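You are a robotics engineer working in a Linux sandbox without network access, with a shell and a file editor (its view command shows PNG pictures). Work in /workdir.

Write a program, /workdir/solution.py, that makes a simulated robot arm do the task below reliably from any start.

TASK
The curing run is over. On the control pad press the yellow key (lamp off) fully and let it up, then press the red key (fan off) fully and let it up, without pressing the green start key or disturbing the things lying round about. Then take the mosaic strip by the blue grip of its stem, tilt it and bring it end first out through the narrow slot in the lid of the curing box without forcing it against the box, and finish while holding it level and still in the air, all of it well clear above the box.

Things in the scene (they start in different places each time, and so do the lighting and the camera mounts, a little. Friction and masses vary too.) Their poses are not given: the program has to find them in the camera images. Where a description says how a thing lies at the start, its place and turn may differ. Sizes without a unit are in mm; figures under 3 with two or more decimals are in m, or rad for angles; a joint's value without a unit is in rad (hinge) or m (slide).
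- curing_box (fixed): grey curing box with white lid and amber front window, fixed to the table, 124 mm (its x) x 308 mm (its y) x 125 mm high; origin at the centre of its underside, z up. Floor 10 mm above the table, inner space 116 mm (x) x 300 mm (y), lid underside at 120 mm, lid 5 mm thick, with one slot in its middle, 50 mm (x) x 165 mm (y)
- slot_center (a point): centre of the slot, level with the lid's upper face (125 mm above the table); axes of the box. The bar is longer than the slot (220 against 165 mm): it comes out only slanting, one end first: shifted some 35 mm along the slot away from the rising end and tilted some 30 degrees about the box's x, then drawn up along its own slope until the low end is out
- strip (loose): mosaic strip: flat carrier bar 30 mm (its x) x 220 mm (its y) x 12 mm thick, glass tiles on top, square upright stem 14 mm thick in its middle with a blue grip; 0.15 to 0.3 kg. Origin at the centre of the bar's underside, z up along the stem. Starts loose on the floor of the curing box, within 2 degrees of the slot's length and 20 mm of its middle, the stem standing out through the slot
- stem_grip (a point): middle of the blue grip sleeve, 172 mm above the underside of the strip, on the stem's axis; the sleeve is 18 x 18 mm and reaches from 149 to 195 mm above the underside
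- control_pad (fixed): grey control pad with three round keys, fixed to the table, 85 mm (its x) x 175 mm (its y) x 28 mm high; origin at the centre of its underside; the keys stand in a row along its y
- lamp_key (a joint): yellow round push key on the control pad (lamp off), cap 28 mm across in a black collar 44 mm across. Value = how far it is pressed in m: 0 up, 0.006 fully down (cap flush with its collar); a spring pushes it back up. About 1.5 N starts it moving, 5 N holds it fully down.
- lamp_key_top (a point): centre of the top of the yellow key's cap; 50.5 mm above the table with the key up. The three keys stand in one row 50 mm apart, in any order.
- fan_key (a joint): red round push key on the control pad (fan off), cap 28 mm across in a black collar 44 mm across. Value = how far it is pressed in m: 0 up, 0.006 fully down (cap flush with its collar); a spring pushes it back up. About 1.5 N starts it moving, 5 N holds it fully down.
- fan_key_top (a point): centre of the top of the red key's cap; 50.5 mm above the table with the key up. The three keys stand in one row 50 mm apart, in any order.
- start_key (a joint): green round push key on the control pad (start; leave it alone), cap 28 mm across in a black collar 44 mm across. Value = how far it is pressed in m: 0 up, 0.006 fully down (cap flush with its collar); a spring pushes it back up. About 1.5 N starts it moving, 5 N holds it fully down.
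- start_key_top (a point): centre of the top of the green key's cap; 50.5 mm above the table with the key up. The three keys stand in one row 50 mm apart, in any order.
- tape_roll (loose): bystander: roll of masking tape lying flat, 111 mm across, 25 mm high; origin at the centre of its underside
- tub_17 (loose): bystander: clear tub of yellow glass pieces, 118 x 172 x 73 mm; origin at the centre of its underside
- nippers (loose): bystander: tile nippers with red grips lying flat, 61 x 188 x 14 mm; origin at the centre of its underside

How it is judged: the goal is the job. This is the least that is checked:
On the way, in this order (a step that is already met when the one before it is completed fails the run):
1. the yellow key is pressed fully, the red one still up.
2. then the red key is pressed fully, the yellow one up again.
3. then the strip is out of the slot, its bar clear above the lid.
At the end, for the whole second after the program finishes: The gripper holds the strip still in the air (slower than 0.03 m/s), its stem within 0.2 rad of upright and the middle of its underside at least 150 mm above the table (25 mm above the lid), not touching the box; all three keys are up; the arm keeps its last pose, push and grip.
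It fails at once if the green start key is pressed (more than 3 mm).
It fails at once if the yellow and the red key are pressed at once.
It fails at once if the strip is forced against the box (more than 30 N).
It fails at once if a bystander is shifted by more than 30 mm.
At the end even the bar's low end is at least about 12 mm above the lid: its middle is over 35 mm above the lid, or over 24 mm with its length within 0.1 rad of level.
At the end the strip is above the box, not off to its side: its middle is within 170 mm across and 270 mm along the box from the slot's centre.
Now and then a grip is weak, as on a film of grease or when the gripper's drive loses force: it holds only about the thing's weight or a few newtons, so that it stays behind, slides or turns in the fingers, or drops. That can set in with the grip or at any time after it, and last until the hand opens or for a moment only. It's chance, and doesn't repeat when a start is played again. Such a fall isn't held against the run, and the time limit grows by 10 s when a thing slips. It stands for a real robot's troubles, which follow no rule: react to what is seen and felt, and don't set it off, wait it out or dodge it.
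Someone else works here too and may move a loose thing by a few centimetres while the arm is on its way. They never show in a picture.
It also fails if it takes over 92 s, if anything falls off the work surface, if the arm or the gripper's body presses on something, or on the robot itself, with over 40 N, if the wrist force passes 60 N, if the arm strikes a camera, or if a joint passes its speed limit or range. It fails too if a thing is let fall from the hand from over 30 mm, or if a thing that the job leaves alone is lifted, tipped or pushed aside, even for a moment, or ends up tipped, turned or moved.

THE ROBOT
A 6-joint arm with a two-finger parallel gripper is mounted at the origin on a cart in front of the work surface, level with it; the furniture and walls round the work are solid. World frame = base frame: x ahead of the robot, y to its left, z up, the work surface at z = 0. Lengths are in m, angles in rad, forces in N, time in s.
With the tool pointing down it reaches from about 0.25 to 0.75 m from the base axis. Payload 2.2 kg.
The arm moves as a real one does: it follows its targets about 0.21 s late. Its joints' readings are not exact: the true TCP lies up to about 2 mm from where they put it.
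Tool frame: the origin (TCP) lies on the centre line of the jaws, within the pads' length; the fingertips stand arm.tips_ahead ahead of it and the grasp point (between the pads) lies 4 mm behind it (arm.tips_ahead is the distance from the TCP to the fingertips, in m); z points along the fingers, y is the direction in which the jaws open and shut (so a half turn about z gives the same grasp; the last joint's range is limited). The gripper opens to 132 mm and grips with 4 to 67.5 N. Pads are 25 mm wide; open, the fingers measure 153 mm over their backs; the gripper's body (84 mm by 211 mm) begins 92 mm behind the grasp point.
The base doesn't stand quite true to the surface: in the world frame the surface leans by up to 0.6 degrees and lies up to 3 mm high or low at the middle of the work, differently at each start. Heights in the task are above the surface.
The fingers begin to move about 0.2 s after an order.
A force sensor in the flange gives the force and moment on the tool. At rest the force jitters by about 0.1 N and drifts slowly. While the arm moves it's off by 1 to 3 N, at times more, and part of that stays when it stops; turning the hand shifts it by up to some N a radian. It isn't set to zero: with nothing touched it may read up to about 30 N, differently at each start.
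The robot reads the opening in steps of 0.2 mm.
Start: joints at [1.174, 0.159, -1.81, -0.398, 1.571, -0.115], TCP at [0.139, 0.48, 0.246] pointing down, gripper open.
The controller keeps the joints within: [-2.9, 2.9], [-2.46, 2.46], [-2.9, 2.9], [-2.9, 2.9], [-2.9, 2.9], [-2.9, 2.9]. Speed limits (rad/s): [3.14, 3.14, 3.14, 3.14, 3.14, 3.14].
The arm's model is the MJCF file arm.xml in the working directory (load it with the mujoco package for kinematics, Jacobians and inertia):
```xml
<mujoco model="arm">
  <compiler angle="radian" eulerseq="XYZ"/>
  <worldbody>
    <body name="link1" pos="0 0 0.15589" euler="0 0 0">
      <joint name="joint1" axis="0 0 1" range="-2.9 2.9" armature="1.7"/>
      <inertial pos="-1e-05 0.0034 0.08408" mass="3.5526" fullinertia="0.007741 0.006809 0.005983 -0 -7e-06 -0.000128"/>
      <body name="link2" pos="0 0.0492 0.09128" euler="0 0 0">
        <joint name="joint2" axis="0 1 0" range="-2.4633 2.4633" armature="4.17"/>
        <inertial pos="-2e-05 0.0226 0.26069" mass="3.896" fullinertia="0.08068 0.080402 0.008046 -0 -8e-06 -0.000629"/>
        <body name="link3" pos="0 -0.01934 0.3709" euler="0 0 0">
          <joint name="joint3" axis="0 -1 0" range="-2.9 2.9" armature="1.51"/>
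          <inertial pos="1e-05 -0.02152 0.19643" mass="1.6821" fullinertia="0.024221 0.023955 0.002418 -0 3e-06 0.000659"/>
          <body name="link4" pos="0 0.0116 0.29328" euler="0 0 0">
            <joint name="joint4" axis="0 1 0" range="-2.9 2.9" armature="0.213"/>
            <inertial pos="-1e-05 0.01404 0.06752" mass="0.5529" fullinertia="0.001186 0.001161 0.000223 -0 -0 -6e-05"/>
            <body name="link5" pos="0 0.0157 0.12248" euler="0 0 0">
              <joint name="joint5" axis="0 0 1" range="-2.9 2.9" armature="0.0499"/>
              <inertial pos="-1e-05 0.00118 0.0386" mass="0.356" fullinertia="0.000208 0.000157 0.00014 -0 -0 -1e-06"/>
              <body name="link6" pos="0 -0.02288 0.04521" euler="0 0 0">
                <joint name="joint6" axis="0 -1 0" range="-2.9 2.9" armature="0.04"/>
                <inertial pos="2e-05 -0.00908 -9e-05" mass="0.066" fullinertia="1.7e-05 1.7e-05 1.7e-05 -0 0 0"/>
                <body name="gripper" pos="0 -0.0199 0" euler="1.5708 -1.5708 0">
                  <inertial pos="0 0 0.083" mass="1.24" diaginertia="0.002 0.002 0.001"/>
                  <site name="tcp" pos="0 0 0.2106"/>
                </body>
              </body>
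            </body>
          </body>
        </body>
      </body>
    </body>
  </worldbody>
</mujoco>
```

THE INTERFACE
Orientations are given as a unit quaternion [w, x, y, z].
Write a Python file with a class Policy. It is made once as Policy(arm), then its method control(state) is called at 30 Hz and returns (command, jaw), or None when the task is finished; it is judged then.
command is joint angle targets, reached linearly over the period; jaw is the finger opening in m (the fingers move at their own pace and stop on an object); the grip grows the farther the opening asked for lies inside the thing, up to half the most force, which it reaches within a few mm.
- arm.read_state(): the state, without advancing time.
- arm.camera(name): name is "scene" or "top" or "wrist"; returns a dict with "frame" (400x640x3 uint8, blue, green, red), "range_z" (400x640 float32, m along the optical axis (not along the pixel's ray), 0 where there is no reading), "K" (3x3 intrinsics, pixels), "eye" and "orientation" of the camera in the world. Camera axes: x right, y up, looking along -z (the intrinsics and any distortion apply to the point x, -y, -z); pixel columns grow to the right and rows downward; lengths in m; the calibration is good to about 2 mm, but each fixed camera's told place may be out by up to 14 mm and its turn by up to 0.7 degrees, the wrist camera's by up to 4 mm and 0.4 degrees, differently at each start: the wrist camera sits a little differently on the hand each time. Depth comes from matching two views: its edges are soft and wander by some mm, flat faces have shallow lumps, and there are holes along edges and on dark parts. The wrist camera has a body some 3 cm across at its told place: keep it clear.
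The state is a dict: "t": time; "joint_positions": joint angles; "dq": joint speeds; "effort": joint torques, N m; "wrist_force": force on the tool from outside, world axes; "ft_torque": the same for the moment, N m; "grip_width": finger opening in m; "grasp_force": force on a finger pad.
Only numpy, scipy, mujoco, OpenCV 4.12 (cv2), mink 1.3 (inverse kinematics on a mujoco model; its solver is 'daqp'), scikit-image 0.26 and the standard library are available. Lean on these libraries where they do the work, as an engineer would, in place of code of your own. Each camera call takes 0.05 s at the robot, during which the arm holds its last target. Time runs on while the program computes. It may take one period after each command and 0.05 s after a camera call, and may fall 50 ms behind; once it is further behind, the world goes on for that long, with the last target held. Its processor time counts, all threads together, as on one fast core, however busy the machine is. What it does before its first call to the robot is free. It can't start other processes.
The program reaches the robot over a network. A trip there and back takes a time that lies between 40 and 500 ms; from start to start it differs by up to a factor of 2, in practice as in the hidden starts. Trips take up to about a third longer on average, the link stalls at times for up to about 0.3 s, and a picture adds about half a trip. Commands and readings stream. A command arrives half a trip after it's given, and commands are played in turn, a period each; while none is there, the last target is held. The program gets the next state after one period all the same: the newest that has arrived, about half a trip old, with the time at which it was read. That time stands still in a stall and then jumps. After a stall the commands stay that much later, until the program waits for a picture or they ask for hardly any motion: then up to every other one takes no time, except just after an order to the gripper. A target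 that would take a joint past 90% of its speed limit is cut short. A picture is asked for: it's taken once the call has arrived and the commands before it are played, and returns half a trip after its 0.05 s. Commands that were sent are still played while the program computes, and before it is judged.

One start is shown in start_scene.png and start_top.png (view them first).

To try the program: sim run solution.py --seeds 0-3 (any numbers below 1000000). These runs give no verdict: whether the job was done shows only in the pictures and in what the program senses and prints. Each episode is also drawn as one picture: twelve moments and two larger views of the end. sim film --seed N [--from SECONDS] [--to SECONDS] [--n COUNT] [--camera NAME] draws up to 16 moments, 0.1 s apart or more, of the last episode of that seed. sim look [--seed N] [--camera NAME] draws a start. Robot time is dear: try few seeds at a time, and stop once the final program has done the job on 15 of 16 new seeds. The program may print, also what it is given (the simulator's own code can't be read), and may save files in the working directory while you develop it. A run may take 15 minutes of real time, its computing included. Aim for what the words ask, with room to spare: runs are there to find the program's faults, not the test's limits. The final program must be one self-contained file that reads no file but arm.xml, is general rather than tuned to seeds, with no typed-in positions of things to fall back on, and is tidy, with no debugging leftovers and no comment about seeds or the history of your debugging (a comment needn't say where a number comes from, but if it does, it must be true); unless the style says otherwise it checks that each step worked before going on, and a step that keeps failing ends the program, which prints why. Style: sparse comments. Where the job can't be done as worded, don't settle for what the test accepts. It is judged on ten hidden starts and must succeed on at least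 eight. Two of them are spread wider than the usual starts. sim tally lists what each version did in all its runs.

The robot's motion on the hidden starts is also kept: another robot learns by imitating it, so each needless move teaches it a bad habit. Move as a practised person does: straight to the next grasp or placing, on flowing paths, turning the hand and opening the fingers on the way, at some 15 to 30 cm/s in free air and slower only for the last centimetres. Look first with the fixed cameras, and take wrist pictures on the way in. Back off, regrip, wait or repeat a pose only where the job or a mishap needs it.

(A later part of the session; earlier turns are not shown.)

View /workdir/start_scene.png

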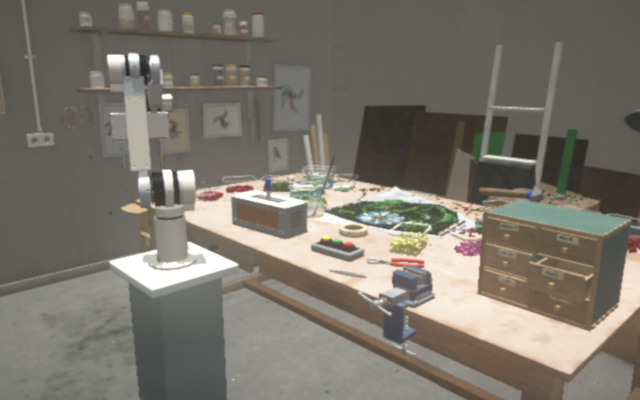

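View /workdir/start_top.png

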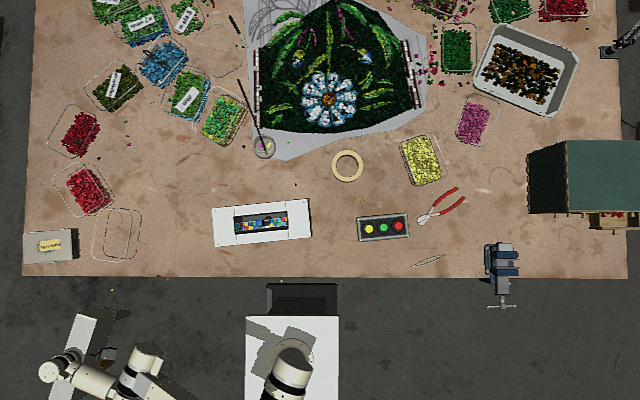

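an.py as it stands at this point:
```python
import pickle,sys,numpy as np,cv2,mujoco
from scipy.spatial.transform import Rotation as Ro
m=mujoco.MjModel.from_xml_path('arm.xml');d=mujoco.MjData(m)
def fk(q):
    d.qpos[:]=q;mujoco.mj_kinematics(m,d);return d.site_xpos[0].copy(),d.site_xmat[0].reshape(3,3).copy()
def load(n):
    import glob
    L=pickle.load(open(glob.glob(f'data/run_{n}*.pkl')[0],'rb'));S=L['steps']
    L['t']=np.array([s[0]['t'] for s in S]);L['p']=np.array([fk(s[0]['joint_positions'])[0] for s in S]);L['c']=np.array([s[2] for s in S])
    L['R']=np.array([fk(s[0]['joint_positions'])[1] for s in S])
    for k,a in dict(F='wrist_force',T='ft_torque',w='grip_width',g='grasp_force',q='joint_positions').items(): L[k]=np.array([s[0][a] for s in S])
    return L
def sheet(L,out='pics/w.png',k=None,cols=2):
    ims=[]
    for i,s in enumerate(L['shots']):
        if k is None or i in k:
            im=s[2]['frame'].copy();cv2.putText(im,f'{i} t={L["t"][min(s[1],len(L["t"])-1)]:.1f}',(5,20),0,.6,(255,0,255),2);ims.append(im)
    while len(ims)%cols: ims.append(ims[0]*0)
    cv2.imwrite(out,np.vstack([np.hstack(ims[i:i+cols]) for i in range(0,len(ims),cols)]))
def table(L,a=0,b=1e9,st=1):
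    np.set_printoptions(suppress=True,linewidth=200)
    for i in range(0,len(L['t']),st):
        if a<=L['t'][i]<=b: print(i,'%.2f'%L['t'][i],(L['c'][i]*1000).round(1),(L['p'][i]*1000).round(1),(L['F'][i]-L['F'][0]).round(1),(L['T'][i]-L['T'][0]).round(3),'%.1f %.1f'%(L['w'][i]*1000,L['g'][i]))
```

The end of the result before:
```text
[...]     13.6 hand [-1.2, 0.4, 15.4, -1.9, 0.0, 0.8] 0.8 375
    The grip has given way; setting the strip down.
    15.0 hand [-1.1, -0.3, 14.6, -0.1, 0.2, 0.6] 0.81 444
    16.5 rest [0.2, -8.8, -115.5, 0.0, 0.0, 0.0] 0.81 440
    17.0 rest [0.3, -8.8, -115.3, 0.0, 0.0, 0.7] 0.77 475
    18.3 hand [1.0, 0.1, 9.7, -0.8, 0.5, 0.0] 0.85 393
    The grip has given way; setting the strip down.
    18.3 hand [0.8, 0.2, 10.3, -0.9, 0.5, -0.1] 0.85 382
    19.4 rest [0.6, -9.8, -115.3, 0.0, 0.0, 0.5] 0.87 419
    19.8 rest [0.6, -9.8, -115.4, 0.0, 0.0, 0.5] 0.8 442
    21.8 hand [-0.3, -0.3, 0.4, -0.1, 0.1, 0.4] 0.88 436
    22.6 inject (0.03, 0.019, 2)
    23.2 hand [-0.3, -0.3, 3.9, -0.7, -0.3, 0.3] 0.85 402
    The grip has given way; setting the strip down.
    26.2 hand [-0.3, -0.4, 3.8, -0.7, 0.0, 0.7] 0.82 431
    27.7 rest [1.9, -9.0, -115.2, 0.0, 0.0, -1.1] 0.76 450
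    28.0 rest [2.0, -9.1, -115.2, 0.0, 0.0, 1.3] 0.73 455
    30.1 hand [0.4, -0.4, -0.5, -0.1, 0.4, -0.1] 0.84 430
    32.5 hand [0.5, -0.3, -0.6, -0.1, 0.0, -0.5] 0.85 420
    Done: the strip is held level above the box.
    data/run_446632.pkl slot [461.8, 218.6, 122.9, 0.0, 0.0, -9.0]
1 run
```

```bash
cd /workdir; python -c "
from an import *
L=load('ca4e');F=np.linalg.norm(L['F']-L['F'][0],axis=1);i=F.argmax();print(L['t'][i],F[i]);table(L,12.2,16.5,3);table(L,19.7,23,3)
L=load('4466');table(L,17.2,19,2)
L=load('9dc4');table(L,15.3,17,2)"; sim film --seed 11 --from 15.2 --to 17.4 --n 12 --camera wrist
```

```text
7.65 26.36703508364259
345 12.21 [539.7 -38.6 210.6] [551.  -11.4 203.4] [ 3.1 -0.4 -1.3] [ 0.022  1.086 -1.717] 17.9 33.7
348 12.32 [536.1 -47.6 212.7] [547.  -21.5 206.3] [ 1.9 -0.1 -2.3] [-0.029  1.1   -1.745] 17.9 33.7
351 12.42 [532.7 -56.1 215.2] [543.6 -30.9 208.8] [ 1.7  1.1 -1.1] [-0.07   1.163 -1.728] 17.9 33.7
354 12.51 [532.7 -56.1 215.2] [541.8 -39.4 212.1] [ 2.9 -0.  -4.2] [ 0.724  0.571 -1.895] 22.5 5.0
357 12.61 [532.7 -56.1 215.2] [539.  -48.3 215.1] [1.1 2.5 1.6] [ 0.477  1.004 -1.724] 23.9 1.0
360 12.72 [532.7 -56.1 215.2] [536.8 -54.5 217. ] [2.1 3.1 5.5] [ 0.976  0.838 -1.756] 22.9 2.2
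363 12.82 [532.7 -56.1 215.2] [536.  -57.  218.1] [1.9 1.3 6.6] [ 0.249  1.169 -1.751] 19.1 33.6
366 12.92 [532.7 -56.1 215.2] [535.6 -57.7 218.3] [2.  1.4 7. ] [ 0.197  1.165 -1.757] 19.1 33.7
369 12.96 [532.7 -56.1 215.2] [535.5 -57.8 218.3] [2.  1.5 6.9] [ 0.183  1.178 -1.756] 19.1 33.7
372 13.11 [532.7 -56.1 215.2] [535.4 -58.  218.4] [1.5 1.5 6.4] [ 0.147  1.174 -1.771] 19.1 33.8
375 13.21 [532.7 -56.1 215.2] [535.4 -58.  218.4] [1.5 1.6 6.6] [ 0.14   1.175 -1.762] 19.1 33.8
378 13.31 [532.7 -56.1 215.2] [535.4 -58.  218.4] [1.8 1.6 6.7] [ 0.131  1.175 -1.768] 19.1 33.8
381 13.41 [532.7 -56.1 215.2] [535.4 -58.  218.4] [1.7 1.5 6.7] [ 0.14   1.172 -1.764] 19.1 33.8
384 13.64 [533.4 -54.6 216.6] [535.4 -58.  218.4] [1.7 1.6 6.8] [ 0.135  1.177 -1.765] 19.1 33.8
387 13.73 [535.5 -50.  220.4] [535.4 -58.  218.4] [1.7 1.6 6.3] [ 0.13   1.183 -1.775] 19.1 33.8
390 13.83 [539.1 -41.8 225.2] [535.3 -58.  218.5] [1.7 0.7 3.5] [-0.257  1.298 -1.762] 19.1 33.6
393 13.93 [543.5 -31.4 228.2] [535.1 -57.4 219.1] [ 1.9 -0.4 -0.5] [-0.34   1.201 -1.782] 18.9 32.8
396 14.03 [547.5 -21.5 227.7] [534.9 -50.9 219.8] [ 0.8 -0.2 -2.4] [-0.252  1.221 -1.754] 18.9 32.6
399 14.13 [551.1 -12.4 225.6] [535.8 -40.5 220.4] [ 1.4  0.5 -1.1] [-0.149  1.333 -1.695] 18.9 32.6
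402 14.23 [554.7  -3.4 222.9] [540.1 -30.6 223.3] [ 2.2  0.9 -3.1] [-0.109  1.124 -1.774] 18.9 32.5
405 14.33 [558.2   5.4 219.2] [544.1 -21.1 226.1] [ 1.9  1.3 -0.5] [-0.035  1.165 -1.733] 18.9 32.5
408 14.44 [561.1  12.8 214.4] [548.2 -11.1 225.4] [ 1.4  1.4 -1. ] [-0.017  1.157 -1.742] 18.9 32.5
411 14.54 [562.8  17.1 209.6] [551.8  -2.2 222.6] [ 0.4  0.8 -1.3] [ 0.017  1.124 -1.728] 18.9 32.5
414 14.63 [563.5  18.7 207. ] [554.9   5.4 219.3] [ 2.3  2.2 -2.4] [ 0.074  1.07  -1.749] 18.9 32.4
417 14.73 [563.5  18.8 206.8] [557.3  12.1 214.8] [ 1.5  1.2 -1.7] [ 0.117  1.112 -1.728] 18.9 32.4
420 14.83 [563.5  18.8 206.8] [559.9  16.1 210.9] [ 1.9  1.5 -2.2] [ 0.124  1.049 -1.704] 18.9 32.4
423 14.94 [563.5  18.8 206.8] [561.6  17.9 208.2] [ 1.1  1.5 -1.9] [ 0.119  1.054 -1.726] 18.9 32.4
426 15.16 [563.6  19.  205.8] [563.   18.5 207. ] [ 1.9  1.2 -2. ] [ 0.104  1.062 -1.715] 18.9 32.4
429 15.26 [563.9  19.7 203.3] [563.2  18.6 206.9] [ 1.3  1.2 -1.9] [ 0.107  1.064 -1.726] 18.9 32.4
432 15.36 [564.1  20.3 200.7] [563.4  18.7 206.5] [ 1.3  0.9 -1.4] [ 0.096  1.076 -1.736] 18.9 32.4
435 15.46 [564.4  21.  198. ] [564.   19.  205.3] [ 1.3  1.1 -1.4] [ 0.12   1.051 -1.717] 18.9 32.4
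438 15.56 [564.6  21.5 195.9] [564.7  19.6 203.6] [ 1.7  0.6 -1.8] [ 0.119  1.069 -1.699] 18.9 32.4
441 15.67 [564.6  21.5 195.9] [565.9  20.3 201.8] [ 1.3  1.  -1.7] [ 0.117  1.054 -1.719] 18.9 32.4
444 15.76 [564.6  21.5 195.9] [566.8  20.8 200.4] [ 2.1  0.8 -0.6] [ 0.125  1.025 -1.713] 18.9 32.4
447 15.87 [564.6  21.5 195.9] [565.9  21.2 198. ] [ 2.4  0.9 -1.6] [ 0.132  1.088 -1.698] 18.9 32.4
450 15.97 [564.6  21.5 195.9] [565.3  21.4 196.9] [ 1.3  0.5 -1.3] [ 0.124  1.066 -1.697] 18.9 32.4
453 16.06 [564.6  21.5 195.9] [565.1  21.4 196.6] [ 1.5  0.8 -1.1] [ 0.11   1.066 -1.703] 18.9 32.4
456 16.17 [564.6  21.5 195.9] [565.2  21.4 196.6] [1.6 0.9 0.3] [ 0.201  1.    -1.711] 24.9 0.0
459 16.26 [564.6  21.5 195.9] [565.2  21.4 196.6] [1.6 0.6 0. ] [ 0.171  1.019 -1.715] 47.3 0.0
462 16.36 [564.6  21.5 195.9] [565.3  21.4 196.7] [ 1.5  0.6 -0.1] [ 0.162  1.019 -1.713] 58.6 0.0
465 16.46 [564.6  21.5 195.9] [565.2  21.4 196.6] [1.5 0.9 0. ] [ 0.171  1.019 -1.707] 59.8 0.0
552 19.74 [542.  -32.8 265.4] [528.5 -61.5 232.5] [ 0.8  2.3 -3.3] [-0.269  1.311 -1.703] 17.9 33.8
555 19.84 [547.  -19.9 278.9] [532.5 -56.8 243.1] [ 2.   0.7 -0.4] [-0.353  1.272 -1.77 ] 17.9 33.8
558 19.94 [550.5 -11.2 291.1] [537.9 -45.6 255.7] [ 1.6 -1.1 -1.3] [-0.284  1.281 -1.762] 17.9 33.8
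561 20.03 [550.5 -11.2 291.1] [543.2 -33.  268.3] [ 1.5 -0.5  0.5] [ 0.083  1.135 -1.733] 22.7 0.1
564 20.13 [550.5 -11.2 291.1] [547.4 -21.4 280.6] [ 2.7 -2.2 -5.1] [-1.537  1.555 -1.824] 23.9 3.6
567 20.23 [550.5 -11.2 291.1] [549.7 -14.9 287.9] [0.4 0.8 1.3] [-0.028  1.212 -1.743] 22.9 0.4
570 20.34 [550.5 -11.2 291.1] [551.1 -12.6 291.6] [ 0.9 -1.5  6.2] [ 0.682  0.931 -1.765] 14.1 29.9
573 20.61 [550.  -12.6 291.1] [551.3 -11.9 292.8] [ 0.6 -1.9  6.4] [ 0.539  0.985 -1.765] 13.4 28.8
576 20.72 [548.4 -16.6 291.1] [551.3 -11.8 292.8] [ 0.6 -2.2  6.1] [ 0.506  0.986 -1.771] 13.4 28.6
579 20.81 [545.8 -23.5 290.8] [551.5 -11.  293.4] [ 0.2 -3.9  7.2] [ 0.385  1.032 -1.76 ] 13.1 28.8
582 20.92 [545.8 -23.5 290.8] [551.4 -10.9 294.7] [1.  1.  1.4] [ 0.312  1.056 -1.748] 10.0 14.9
585 21.01 [545.8 -23.5 290.8] [549.5 -15.  293.7] [1.9 0.9 0.2] [-0.071  1.192 -1.757] 8.4 0.3
588 21.11 [545.8 -23.5 290.8] [547.3 -19.4 291.8] [1.5 0.7 1.4] [-0.129  1.252 -1.768] 8.1 0.4
591 21.21 [545.8 -23.5 290.8] [546.6 -21.7 291.5] [1.7 0.5 1.3] [ 0.079  1.171 -1.749] 7.9 0.0
594 21.32 [545.3 -24.5 292.2] [546.3 -22.8 291.3] [2.1 1.2 1. ] [ 0.101  1.14  -1.757] 7.9 0.0
597 21.42 [544.1 -27.6 296.4] [546.  -23.2 291. ] [1.6 1.5 0.7] [ 0.097  1.139 -1.768] 7.9 0.0
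600 21.52 [542.2 -32.3 303.1] [544.9 -23.5 290.4] [3.1 1.5 0.5] [ 0.107  1.131 -1.772] 10.0 0.0
603 21.61 [539.9 -37.7 311.1] [542.2 -26.6 289.8] [ 0.7  3.1 -0.7] [ 0.052  1.197 -1.752] 29.9 0.0
606 21.71 [537.8 -41.8 318.4] [541.3 -32.1 295. ] [ 2.3  1.2 -0.9] [ 0.055  1.145 -1.752] 57.1 0.0
609 21.81 [536.1 -43.8 324.8] [539.6 -37.2 301.7] [ 2.1  1.3 -1.5] [ 0.068  1.118 -1.772] 85.3 0.0
612 21.91 [534.7 -42.5 330.1] [537.7 -41.8 308.8] [ 2.1 -0.   0.6] [ 0.071  1.104 -1.753] 98.2 0.0
615 22.02 [533.9 -36.5 333.9] [535.6 -45.3 316.3] [ 2.2  0.2 -0.8] [ 0.073  1.076 -1.754] 99.9 0.0
618 22.11 [533.7 -25.9 336.2] [534.1 -46.2 321.8] [1.5 0.1 1. ] [ 0.062  1.077 -1.728] 99.9 0.0
621 22.21 [534.  -10.1 337.4] [532.8 -43.6 327.5] [ 2.1  0.7 -0.2] [ 0.075  1.038 -1.754] 99.9 0.0
624 22.31 [534.6   8.8 337.9] [532.  -36.8 333.3] [2.  0.1 0.9] [ 0.118  1.006 -1.737] 99.9 0.0
627 22.41 [535.2  27.2 338. ] [531.8 -25.4 337.8] [1.  0.2 0.6] [ 0.166  1.008 -1.708] 99.9 0.0
630 22.51 [535.7  40.1 338. ] [532.2 -10.1 339.5] [ 2.8  0.1 -0.4] [ 0.208  0.986 -1.708] 99.9 0.0
633 22.62 [536.  47. 338.] [532.9   8.  340.2] [ 0.2  1.6 -0.3] [ 0.252  0.98  -1.712] 99.9 0.0
636 22.72 [536.   48.4 338. ] [533.5  23.4 340.5] [ 1.9  1.2 -0.4] [ 0.291  0.976 -1.711] 99.9 0.0
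639 22.81 [536.   48.4 338. ] [534.2  34.2 340.4] [1.5 1.8 0.2] [ 0.297  0.973 -1.723] 99.9 0.0
642 22.91 [536.   48.4 338. ] [535.   41.9 339.5] [1.8 1.2 0.3] [ 0.27   0.99  -1.709] 99.9 0.0
482 17.23 [460.6 209.9 169.4] [460.2 209.9 170.4] [-0.   1.9 -0.2] [-0.149  0.275  1.129] 60.0 0.0
484 17.30 [460.6 209.9 169.4] [460.4 210.  169.9] [-0.5  1.3 -0.3] [-0.122  0.273  1.112] 60.0 0.0
486 17.37 [460.6 209.9 169.4] [460.5 210.  169.7] [-0.6  1.5  0. ] [-0.133  0.264  1.126] 60.0 0.0
488 17.43 [460.6 209.9 169.4] [460.6 210.  169.7] [-0.6  1.1  0.4] [-0.125  0.266  1.118] 53.8 0.0
490 17.50 [460.6 209.9 169.4] [460.6 210.  169.7] [-0.6  1.2  0.3] [-0.129  0.273  1.112] 38.2 0.0
492 17.57 [460.6 209.9 169.4] [460.6 209.9 169.6] [-0.3  1.5  0.3] [-0.124  0.278  1.115] 20.1 0.0
494 17.63 [460.6 209.9 170.4] [460.6 209.9 169.6] [-0.3  1.5  1.1] [-0.227  0.355  1.088] 17.9 33.7
496 17.70 [460.5 209.7 173.3] [460.6 209.9 169.6] [-0.4  1.4  1.3] [-0.226  0.357  1.089] 17.9 33.7
498 17.77 [460.3 208.7 178. ] [460.7 209.9 169.6] [-0.4  1.5  1.3] [-0.232  0.364  1.09 ] 17.9 33.7
500 17.83 [460.1 207.7 180.7] [460.6 209.9 169.6] [-0.9  1.4  0.8] [-0.189  0.329  1.1  ] 17.9 7.0
502 17.90 [460.1 207.7 180.7] [460.6 209.9 169.6] [-0.1  1.5  1.1] [-0.102  0.274  1.101] 17.9 4.7
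504 17.97 [460.1 207.7 180.7] [459.1 209.5 169.3] [1.3 1.4 1. ] [-0.157  0.233  1.11 ] 17.9 4.6
506 18.03 [460.1 207.7 180.7] [457.1 209.7 170.8] [-0.4  1.5 -0.9] [-0.235  0.322  1.115] 17.9 4.6
508 18.10 [460.1 207.7 180.7] [456.9 210.  173.8] [-0.7  0.6 -0.7] [-0.226  0.283  1.123] 18.2 4.6
510 18.17 [460.1 207.7 180.7] [457.8 210.  176.6] [ 0.3  1.2 -0.2] [-0.201  0.319  1.101] 18.2 4.6
512 18.23 [460.1 207.7 180.7] [458.5 209.7 178.3] [0.1 2.1 0. ] [-0.19   0.303  1.113] 18.2 4.6
514 18.57 [460.  208.4 180.9] [459.9 207.9 180.3] [-0.9  1.2 -0.2] [-0.168  0.296  1.11 ] 18.2 4.6
516 18.63 [459.8 209.7 181.3] [460.  207.7 180.4] [-0.4  1.4 -0.5] [-0.171  0.318  1.097] 18.2 4.6
518 18.70 [459.8 210.  181.4] [460.  207.7 180.5] [ 0.1  1.1 -0.1] [-0.178  0.33   1.087] 18.2 4.6
520 18.77 [459.8 210.  181.4] [459.9 207.8 180.6] [-0.1  1.  -0.5] [-0.304  0.32   1.102] 18.2 4.6
522 18.83 [459.8 210.  181.4] [460.  208.3 181.1] [0.1 1.7 0.1] [-0.29   0.316  1.114] 18.2 4.6
524 18.90 [459.8 210.  181.4] [460.2 208.8 181.7] [-0.6  1.  -0. ] [-0.266  0.292  1.112] 18.2 4.6
526 18.97 [459.8 210.  181.4] [460.3 209.1 182. ] [0.2 1.3 0.5] [-0.155  0.289  1.104] 18.6 0.0
438 15.34 [410.8  49.3 304.8] [400.1  26.2 277.1] [-2.   2.1 -2.3] [-0.691  0.52  -0.14 ] 17.9 33.8
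440 15.42 [413.4  53.9 310.6] [403.1  32.1 285.1] [-2.9 -0.3 -3.7] [-0.776  0.574 -0.153] 17.9 33.8
442 15.48 [415.7  58.2 316.5] [405.7  37.6 291.8] [-2.8 -0.  -2.6] [-0.637  0.508 -0.14 ] 17.9 33.8
444 15.54 [417.5  61.6 321.8] [407.7  41.6 296.8] [-1.9  0.3 -3.4] [-0.735  0.543 -0.152] 17.9 33.8
446 15.61 [418.3  63.  324.1] [409.9  46.2 302.9] [-1.5  0.8 -0.5] [-0.463  0.421 -0.133] 18.9 0.0
448 15.68 [418.3  63.  324.1] [412.2  50.5 310.2] [-2.4  0.5 -0.1] [-0.423  0.405 -0.129] 22.7 0.0
450 15.75 [418.3  63.  324.1] [414.7  55.2 318.1] [-2.7 -0.4  1.4] [-0.296  0.337 -0.126] 23.7 0.0
452 15.81 [418.3  63.  324.1] [416.7  58.4 323.2] [-1.1  1.3  1.1] [-0.241  0.295 -0.119] 23.9 0.0
454 15.88 [418.3  63.  324.1] [417.9  60.9 326.6] [-2.1  0.2  1.7] [-0.231  0.291 -0.119] 22.0 0.0
456 15.95 [418.3  63.  324.1] [418.   61.9 326.9] [-0.7  1.5  0.2] [-0.26   0.313 -0.105] 12.2 0.0
458 16.02 [418.3  63.  324.1] [417.8  62.4 326. ] [-1.3  0.5  0.4] [-0.276  0.317 -0.116] 9.1 0.0
460 16.08 [418.3  63.  324.1] [417.8  62.6 325.3] [-1.5  1.1 -0.1] [-0.285  0.32  -0.114] 8.1 0.0
462 16.14 [418.1  62.6 325.1] [417.9  62.7 324.8] [-1.5  0.2 -0.2] [-0.286  0.312 -0.124] 8.1 0.0
464 16.21 [417.5  61.6 327.8] [418.   62.7 324.6] [-1.3  0.4  0.3] [-0.279  0.318 -0.113] 8.1 0.0
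466 16.28 [416.6  59.9 332.2] [418.1  62.7 324.4] [-1.3  0.2 -0.3] [-0.287  0.316 -0.114] 7.9 0.0
468 16.35 [415.3  57.6 338.3] [417.8  62.5 324.5] [-0.9  0.4  0.3] [-0.286  0.321 -0.117] 7.9 0.0
470 16.42 [413.8  54.9 345.7] [417.4  61.9 325.6] [-2.6  1.7 -0.6] [-0.289  0.318 -0.108] 15.8 0.0
472 16.48 [412.   52.3 353.6] [416.9  60.9 327.6] [-2.9  0.1 -1. ] [-0.291  0.322 -0.118] 29.9 0.0
474 16.55 [410.4  50.5 360.9] [416.1  59.  331.9] [-0.7  0.  -0.7] [-0.271  0.3   -0.113] 50.2 0.0
476 16.61 [408.6  49.9 367.3] [415.1  57.1 336.7] [-1.3  0.9 -0.3] [-0.26   0.284 -0.102] 66.4 0.0
478 16.68 [406.9  51.2 372.3] [413.7  54.5 344.7] [-2.1  1.3  0.4] [-0.213  0.279 -0.099] 87.7 0.0
480 16.74 [405.4  54.3 375.4] [412.5  52.7 351.2] [-2.8  1.1  0.5] [-0.178  0.252 -0.098] 96.3 0.0
482 16.82 [403.8  59.2 377.4] [410.8  51.1 359. ] [-2.   0.6 -0.2] [-0.149  0.222 -0.1  ] 99.2 0.0
484 16.88 [402.   66.  378.5] [409.5  50.9 364.5] [-0.3  1.3  0.4] [-0.104  0.201 -0.093] 99.7 0.0
486 16.95 [400.   75.2 379. ] [407.8  52.4 370.1] [-1.4  1.4 -0.1] [-0.043  0.176 -0.085] 99.9 0.0
picture: /workdir/pics/part_1_11.png
```

View /workdir/pics/part_1_11.png

```bash
cd /workdir; python -c "
from an import *
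L=load('ca4e');table(L,6.3,8,1)"
```

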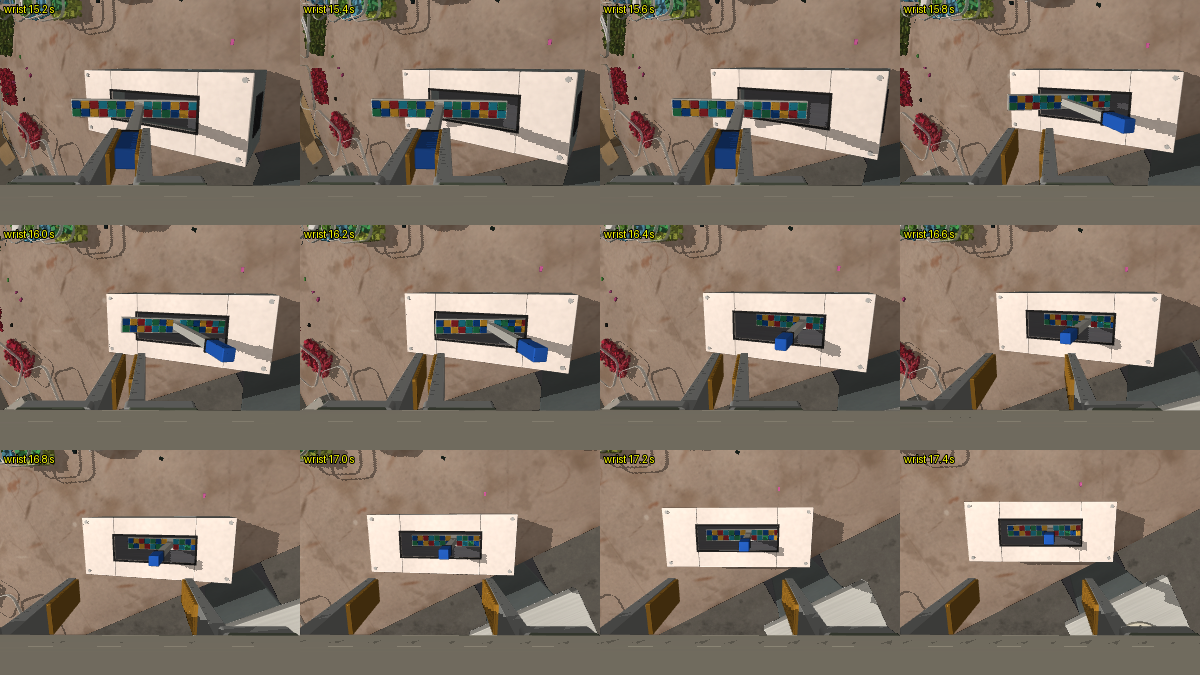

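```text
176 6.33 [ 457.5 -240.2   84.5] [ 450.2 -266.7   64.6] [ 1.9  0.3 -1.5] [ 0.202  1.001 -1.714] 0.5 0.0
177 6.35 [ 458.1 -236.7   83.1] [ 450.6 -265.2   67.2] [ 1.8  0.9 -1.7] [ 0.211  0.995 -1.719] 0.5 0.0
178 6.38 [ 458.6 -233.6   81.1] [ 451.6 -263.3   71. ] [ 1.4  0.3 -0.8] [ 0.194  0.982 -1.75 ] 0.5 0.0
179 6.42 [ 459.1 -230.9   78.6] [ 453.3 -260.7   75.5] [ 1.2 -0.1 -0.5] [ 0.207  0.975 -1.745] 0.5 0.0
180 6.45 [ 459.4 -228.7   75.8] [ 454.4 -259.    78.1] [1.5 0.  1. ] [ 0.213  0.97  -1.72 ] 0.5 0.0
181 6.49 [ 459.7 -227.    72.7] [ 456.3 -255.7   81.5] [1.3 0.2 0.5] [ 0.204  0.939 -1.74 ] 0.5 0.0
182 6.52 [ 459.9 -226.    69.7] [ 457.1 -253.4   82.8] [2.4 0.6 0.7] [ 0.198  0.938 -1.742] 0.5 0.0
183 6.55 [ 460.  -225.6   67.2] [ 457.7 -250.    83.7] [1.1 0.2 0.9] [ 0.212  0.956 -1.71 ] 0.5 0.0
184 6.58 [ 460.  -225.4   65.2] [ 457.8 -246.1   83.4] [1.2 1.6 0.4] [ 0.22   0.953 -1.733] 0.5 0.0
185 6.62 [ 460.  -225.4   64. ] [ 457.5 -242.1   82.3] [1.1 1.4 0.2] [ 0.278  1.    -1.706] 0.5 0.0
186 6.65 [ 460.  -225.4   63. ] [ 457.3 -238.5   81. ] [ 1.   1.  -1.9] [ 0.288  1.039 -1.71 ] 0.5 0.0
187 6.68 [ 460.  -225.4   62. ] [ 457.9 -235.6   80.3] [ 2.3  0.6 -0.9] [ 0.283  1.026 -1.725] 0.5 0.0
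188 6.72 [ 460.  -225.4   61. ] [ 458.8 -233.4   79.7] [2.1 1.2 1.5] [ 0.282  0.985 -1.729] 0.5 0.0
189 6.75 [ 460.  -225.4   60. ] [ 459.6 -231.6   78.5] [1.5 1.9 0.8] [ 0.269  0.962 -1.741] 0.5 0.0
190 6.79 [ 460.  -225.4   59. ] [ 460.2 -229.7   76. ] [1.5 0.6 0.6] [ 0.273  0.96  -1.73 ] 0.5 0.0
191 6.82 [ 460.  -225.4   58. ] [ 460.3 -228.7   74.2] [1.8 1.3 0.5] [ 0.259  0.964 -1.734] 0.5 0.0
192 6.86 [ 460.  -225.4   57. ] [ 460.2 -227.4   71.2] [1.5 1.2 0.6] [ 0.269  0.975 -1.725] 0.5 0.0
193 6.89 [ 460.  -225.4   56. ] [ 460.  -226.7   68.9] [1.7 1.3 0.1] [ 0.249  0.986 -1.739] 0.5 0.0
194 6.92 [ 460.  -225.4   55. ] [ 460.  -226.3   67.3] [2.3 1.  0.1] [ 0.246  0.996 -1.729] 0.5 0.0
195 6.96 [ 460.  -225.4   54. ] [ 459.9 -225.9   65.1] [ 1.7  1.1 -0.2] [ 0.243  0.978 -1.737] 0.5 0.0
196 6.98 [ 460.  -225.4   53.8] [ 459.9 -225.8   64. ] [ 1.9  1.3 -0.5] [ 0.238  0.974 -1.731] 0.5 0.0
197 7.02 [ 460.  -225.4   53.6] [ 459.9 -225.7   62.6] [1.7 1.1 0.2] [ 0.229  0.999 -1.725] 0.5 0.0
198 7.05 [ 460.  -225.4   53.5] [ 460.  -225.6   61.4] [1.9 1.4 0.2] [ 0.229  0.976 -1.732] 0.5 0.0
199 7.08 [ 460.  -225.4   53.3] [ 460.  -225.6   60.2] [1.2 0.7 0. ] [ 0.232  0.975 -1.724] 0.5 0.0
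200 7.12 [ 460.  -225.4   52.5] [ 460.  -225.6   58.8] [0.8 1.2 2.5] [ 0.36   1.339 -1.729] 0.5 0.9
201 7.15 [ 460.  -225.4   52.4] [ 460.  -225.6   58. ] [1.2 1.5 1.7] [ 0.33   1.318 -1.739] 0.5 1.2
202 7.18 [ 460.  -225.4   52.4] [ 460.  -225.6   57.1] [0.6 1.8 2.3] [ 0.354  1.365 -1.739] 0.5 1.4
203 7.22 [ 460.  -225.4   52.3] [ 460.  -225.6   56.2] [0.4 1.4 2.9] [ 0.374  1.426 -1.736] 0.5 1.7
204 7.25 [ 460.  -225.4   52.2] [ 460.  -225.6   55.6] [-0.1  1.2  3.9] [ 0.398  1.486 -1.739] 0.5 1.9
205 7.28 [ 460.  -225.4   52.2] [ 460.  -225.6   55. ] [-0.9  1.1  4.8] [ 0.442  1.564 -1.734] 0.5 2.0
206 7.32 [ 460.  -225.4   52.1] [ 460.  -225.6   54.5] [-0.5  1.9  5.2] [ 0.458  1.605 -1.738] 0.5 2.2
207 7.35 [ 460.  -225.4   52. ] [ 460.  -225.6   54.1] [-1.2  2.1  5.8] [ 0.468  1.638 -1.736] 0.5 2.3
208 7.38 [ 460.  -225.4   52. ] [ 460.  -225.6   53.7] [-1.2  2.5  5.5] [ 0.482  1.65  -1.744] 0.5 2.4
209 7.42 [ 460.  -225.4   52. ] [ 460.  -225.6   53.6] [-5.8  4.9 14.4] [ 1.16   2.861 -1.738] 0.5 6.7
210 7.45 [ 460.  -225.4   52. ] [ 460.  -225.7   53.5] [-7.9  6.1 17.7] [ 1.45   3.348 -1.743] 0.5 8.3
211 7.48 [ 460.  -225.4   52. ] [ 460.1 -225.7   53.5] [-8.3  6.6 18.2] [ 1.514  3.442 -1.737] 0.5 8.6
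212 7.52 [ 460.  -225.4   52.3] [ 460.1 -225.7   53.5] [-8.9  6.4 19.3] [ 1.58   3.552 -1.745] 0.5 9.0
213 7.55 [ 460.  -225.4   53.3] [ 460.1 -225.7   53.5] [-9.6  6.8 20.2] [ 1.691  3.729 -1.743] 0.5 9.6
214 7.58 [ 460.  -225.3   54.9] [ 460.1 -225.7   53.5] [-10.5   7.4  21.3] [ 1.786  3.907 -1.738] 0.5 10.2
215 7.62 [ 460.  -225.3   57.3] [ 460.1 -225.7   53.5] [-11.1   7.6  22.3] [ 1.877  4.062 -1.744] 0.5 10.7
216 7.65 [ 460.1 -225.2   60.2] [ 460.1 -225.7   53.5] [-11.4   7.9  22.5] [ 1.9    4.09  -1.745] 0.5 10.9
217 7.68 [ 460.1 -225.    63.8] [ 460.1 -225.7   53.5] [-11.    7.7  22.4] [ 1.888  4.068 -1.747] 0.5 10.8
218 7.72 [ 460.2 -224.7   68.1] [ 460.1 -225.7   53.4] [-11.    7.7  22.5] [ 1.881  4.067 -1.751] 0.5 10.8
219 7.75 [ 460.4 -224.2   73. ] [ 460.1 -225.7   53.5] [-11.    7.7  22.4] [ 1.884  4.074 -1.737] 0.5 10.8
220 7.78 [ 460.6 -223.6   78.6] [ 460.1 -225.7   53.5] [-11.2   7.9  22.5] [ 1.885  4.073 -1.734] 0.5 10.8
221 7.82 [ 460.9 -222.7   84.8] [ 460.  -225.6   53.5] [-7.   5.2 18.2] [ 1.334  3.097 -1.742] 0.5 9.0
222 7.86 [ 461.3 -221.6   91.6] [ 459.7 -225.5   54.1] [ 5.2 -1.9  4.5] [-0.32   0.141 -1.719] 0.5 2.2
223 7.89 [ 461.8 -220.1   99. ] [ 459.1 -225.    55. ] [ 3.7 -1.5  2.5] [-0.247  0.313 -1.719] 0.5 1.9
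224 7.92 [ 462.4 -218.2  107. ] [ 458.4 -224.4   56.6] [ 4.  -2.2  2.4] [-0.221  0.555 -1.713] 0.5 1.5
225 7.95 [ 463.2 -215.9  115.6] [ 457.8 -223.8   58.3] [ 2.1 -1.1  0.9] [-0.097  0.7   -1.727] 0.5 1.0
226 7.99 [ 464.1 -213.2  124.4] [ 457.  -222.6   61.9] [ 1.8 -0.7 -1.2] [ 0.239  0.972 -1.714] 0.5 0.0
```

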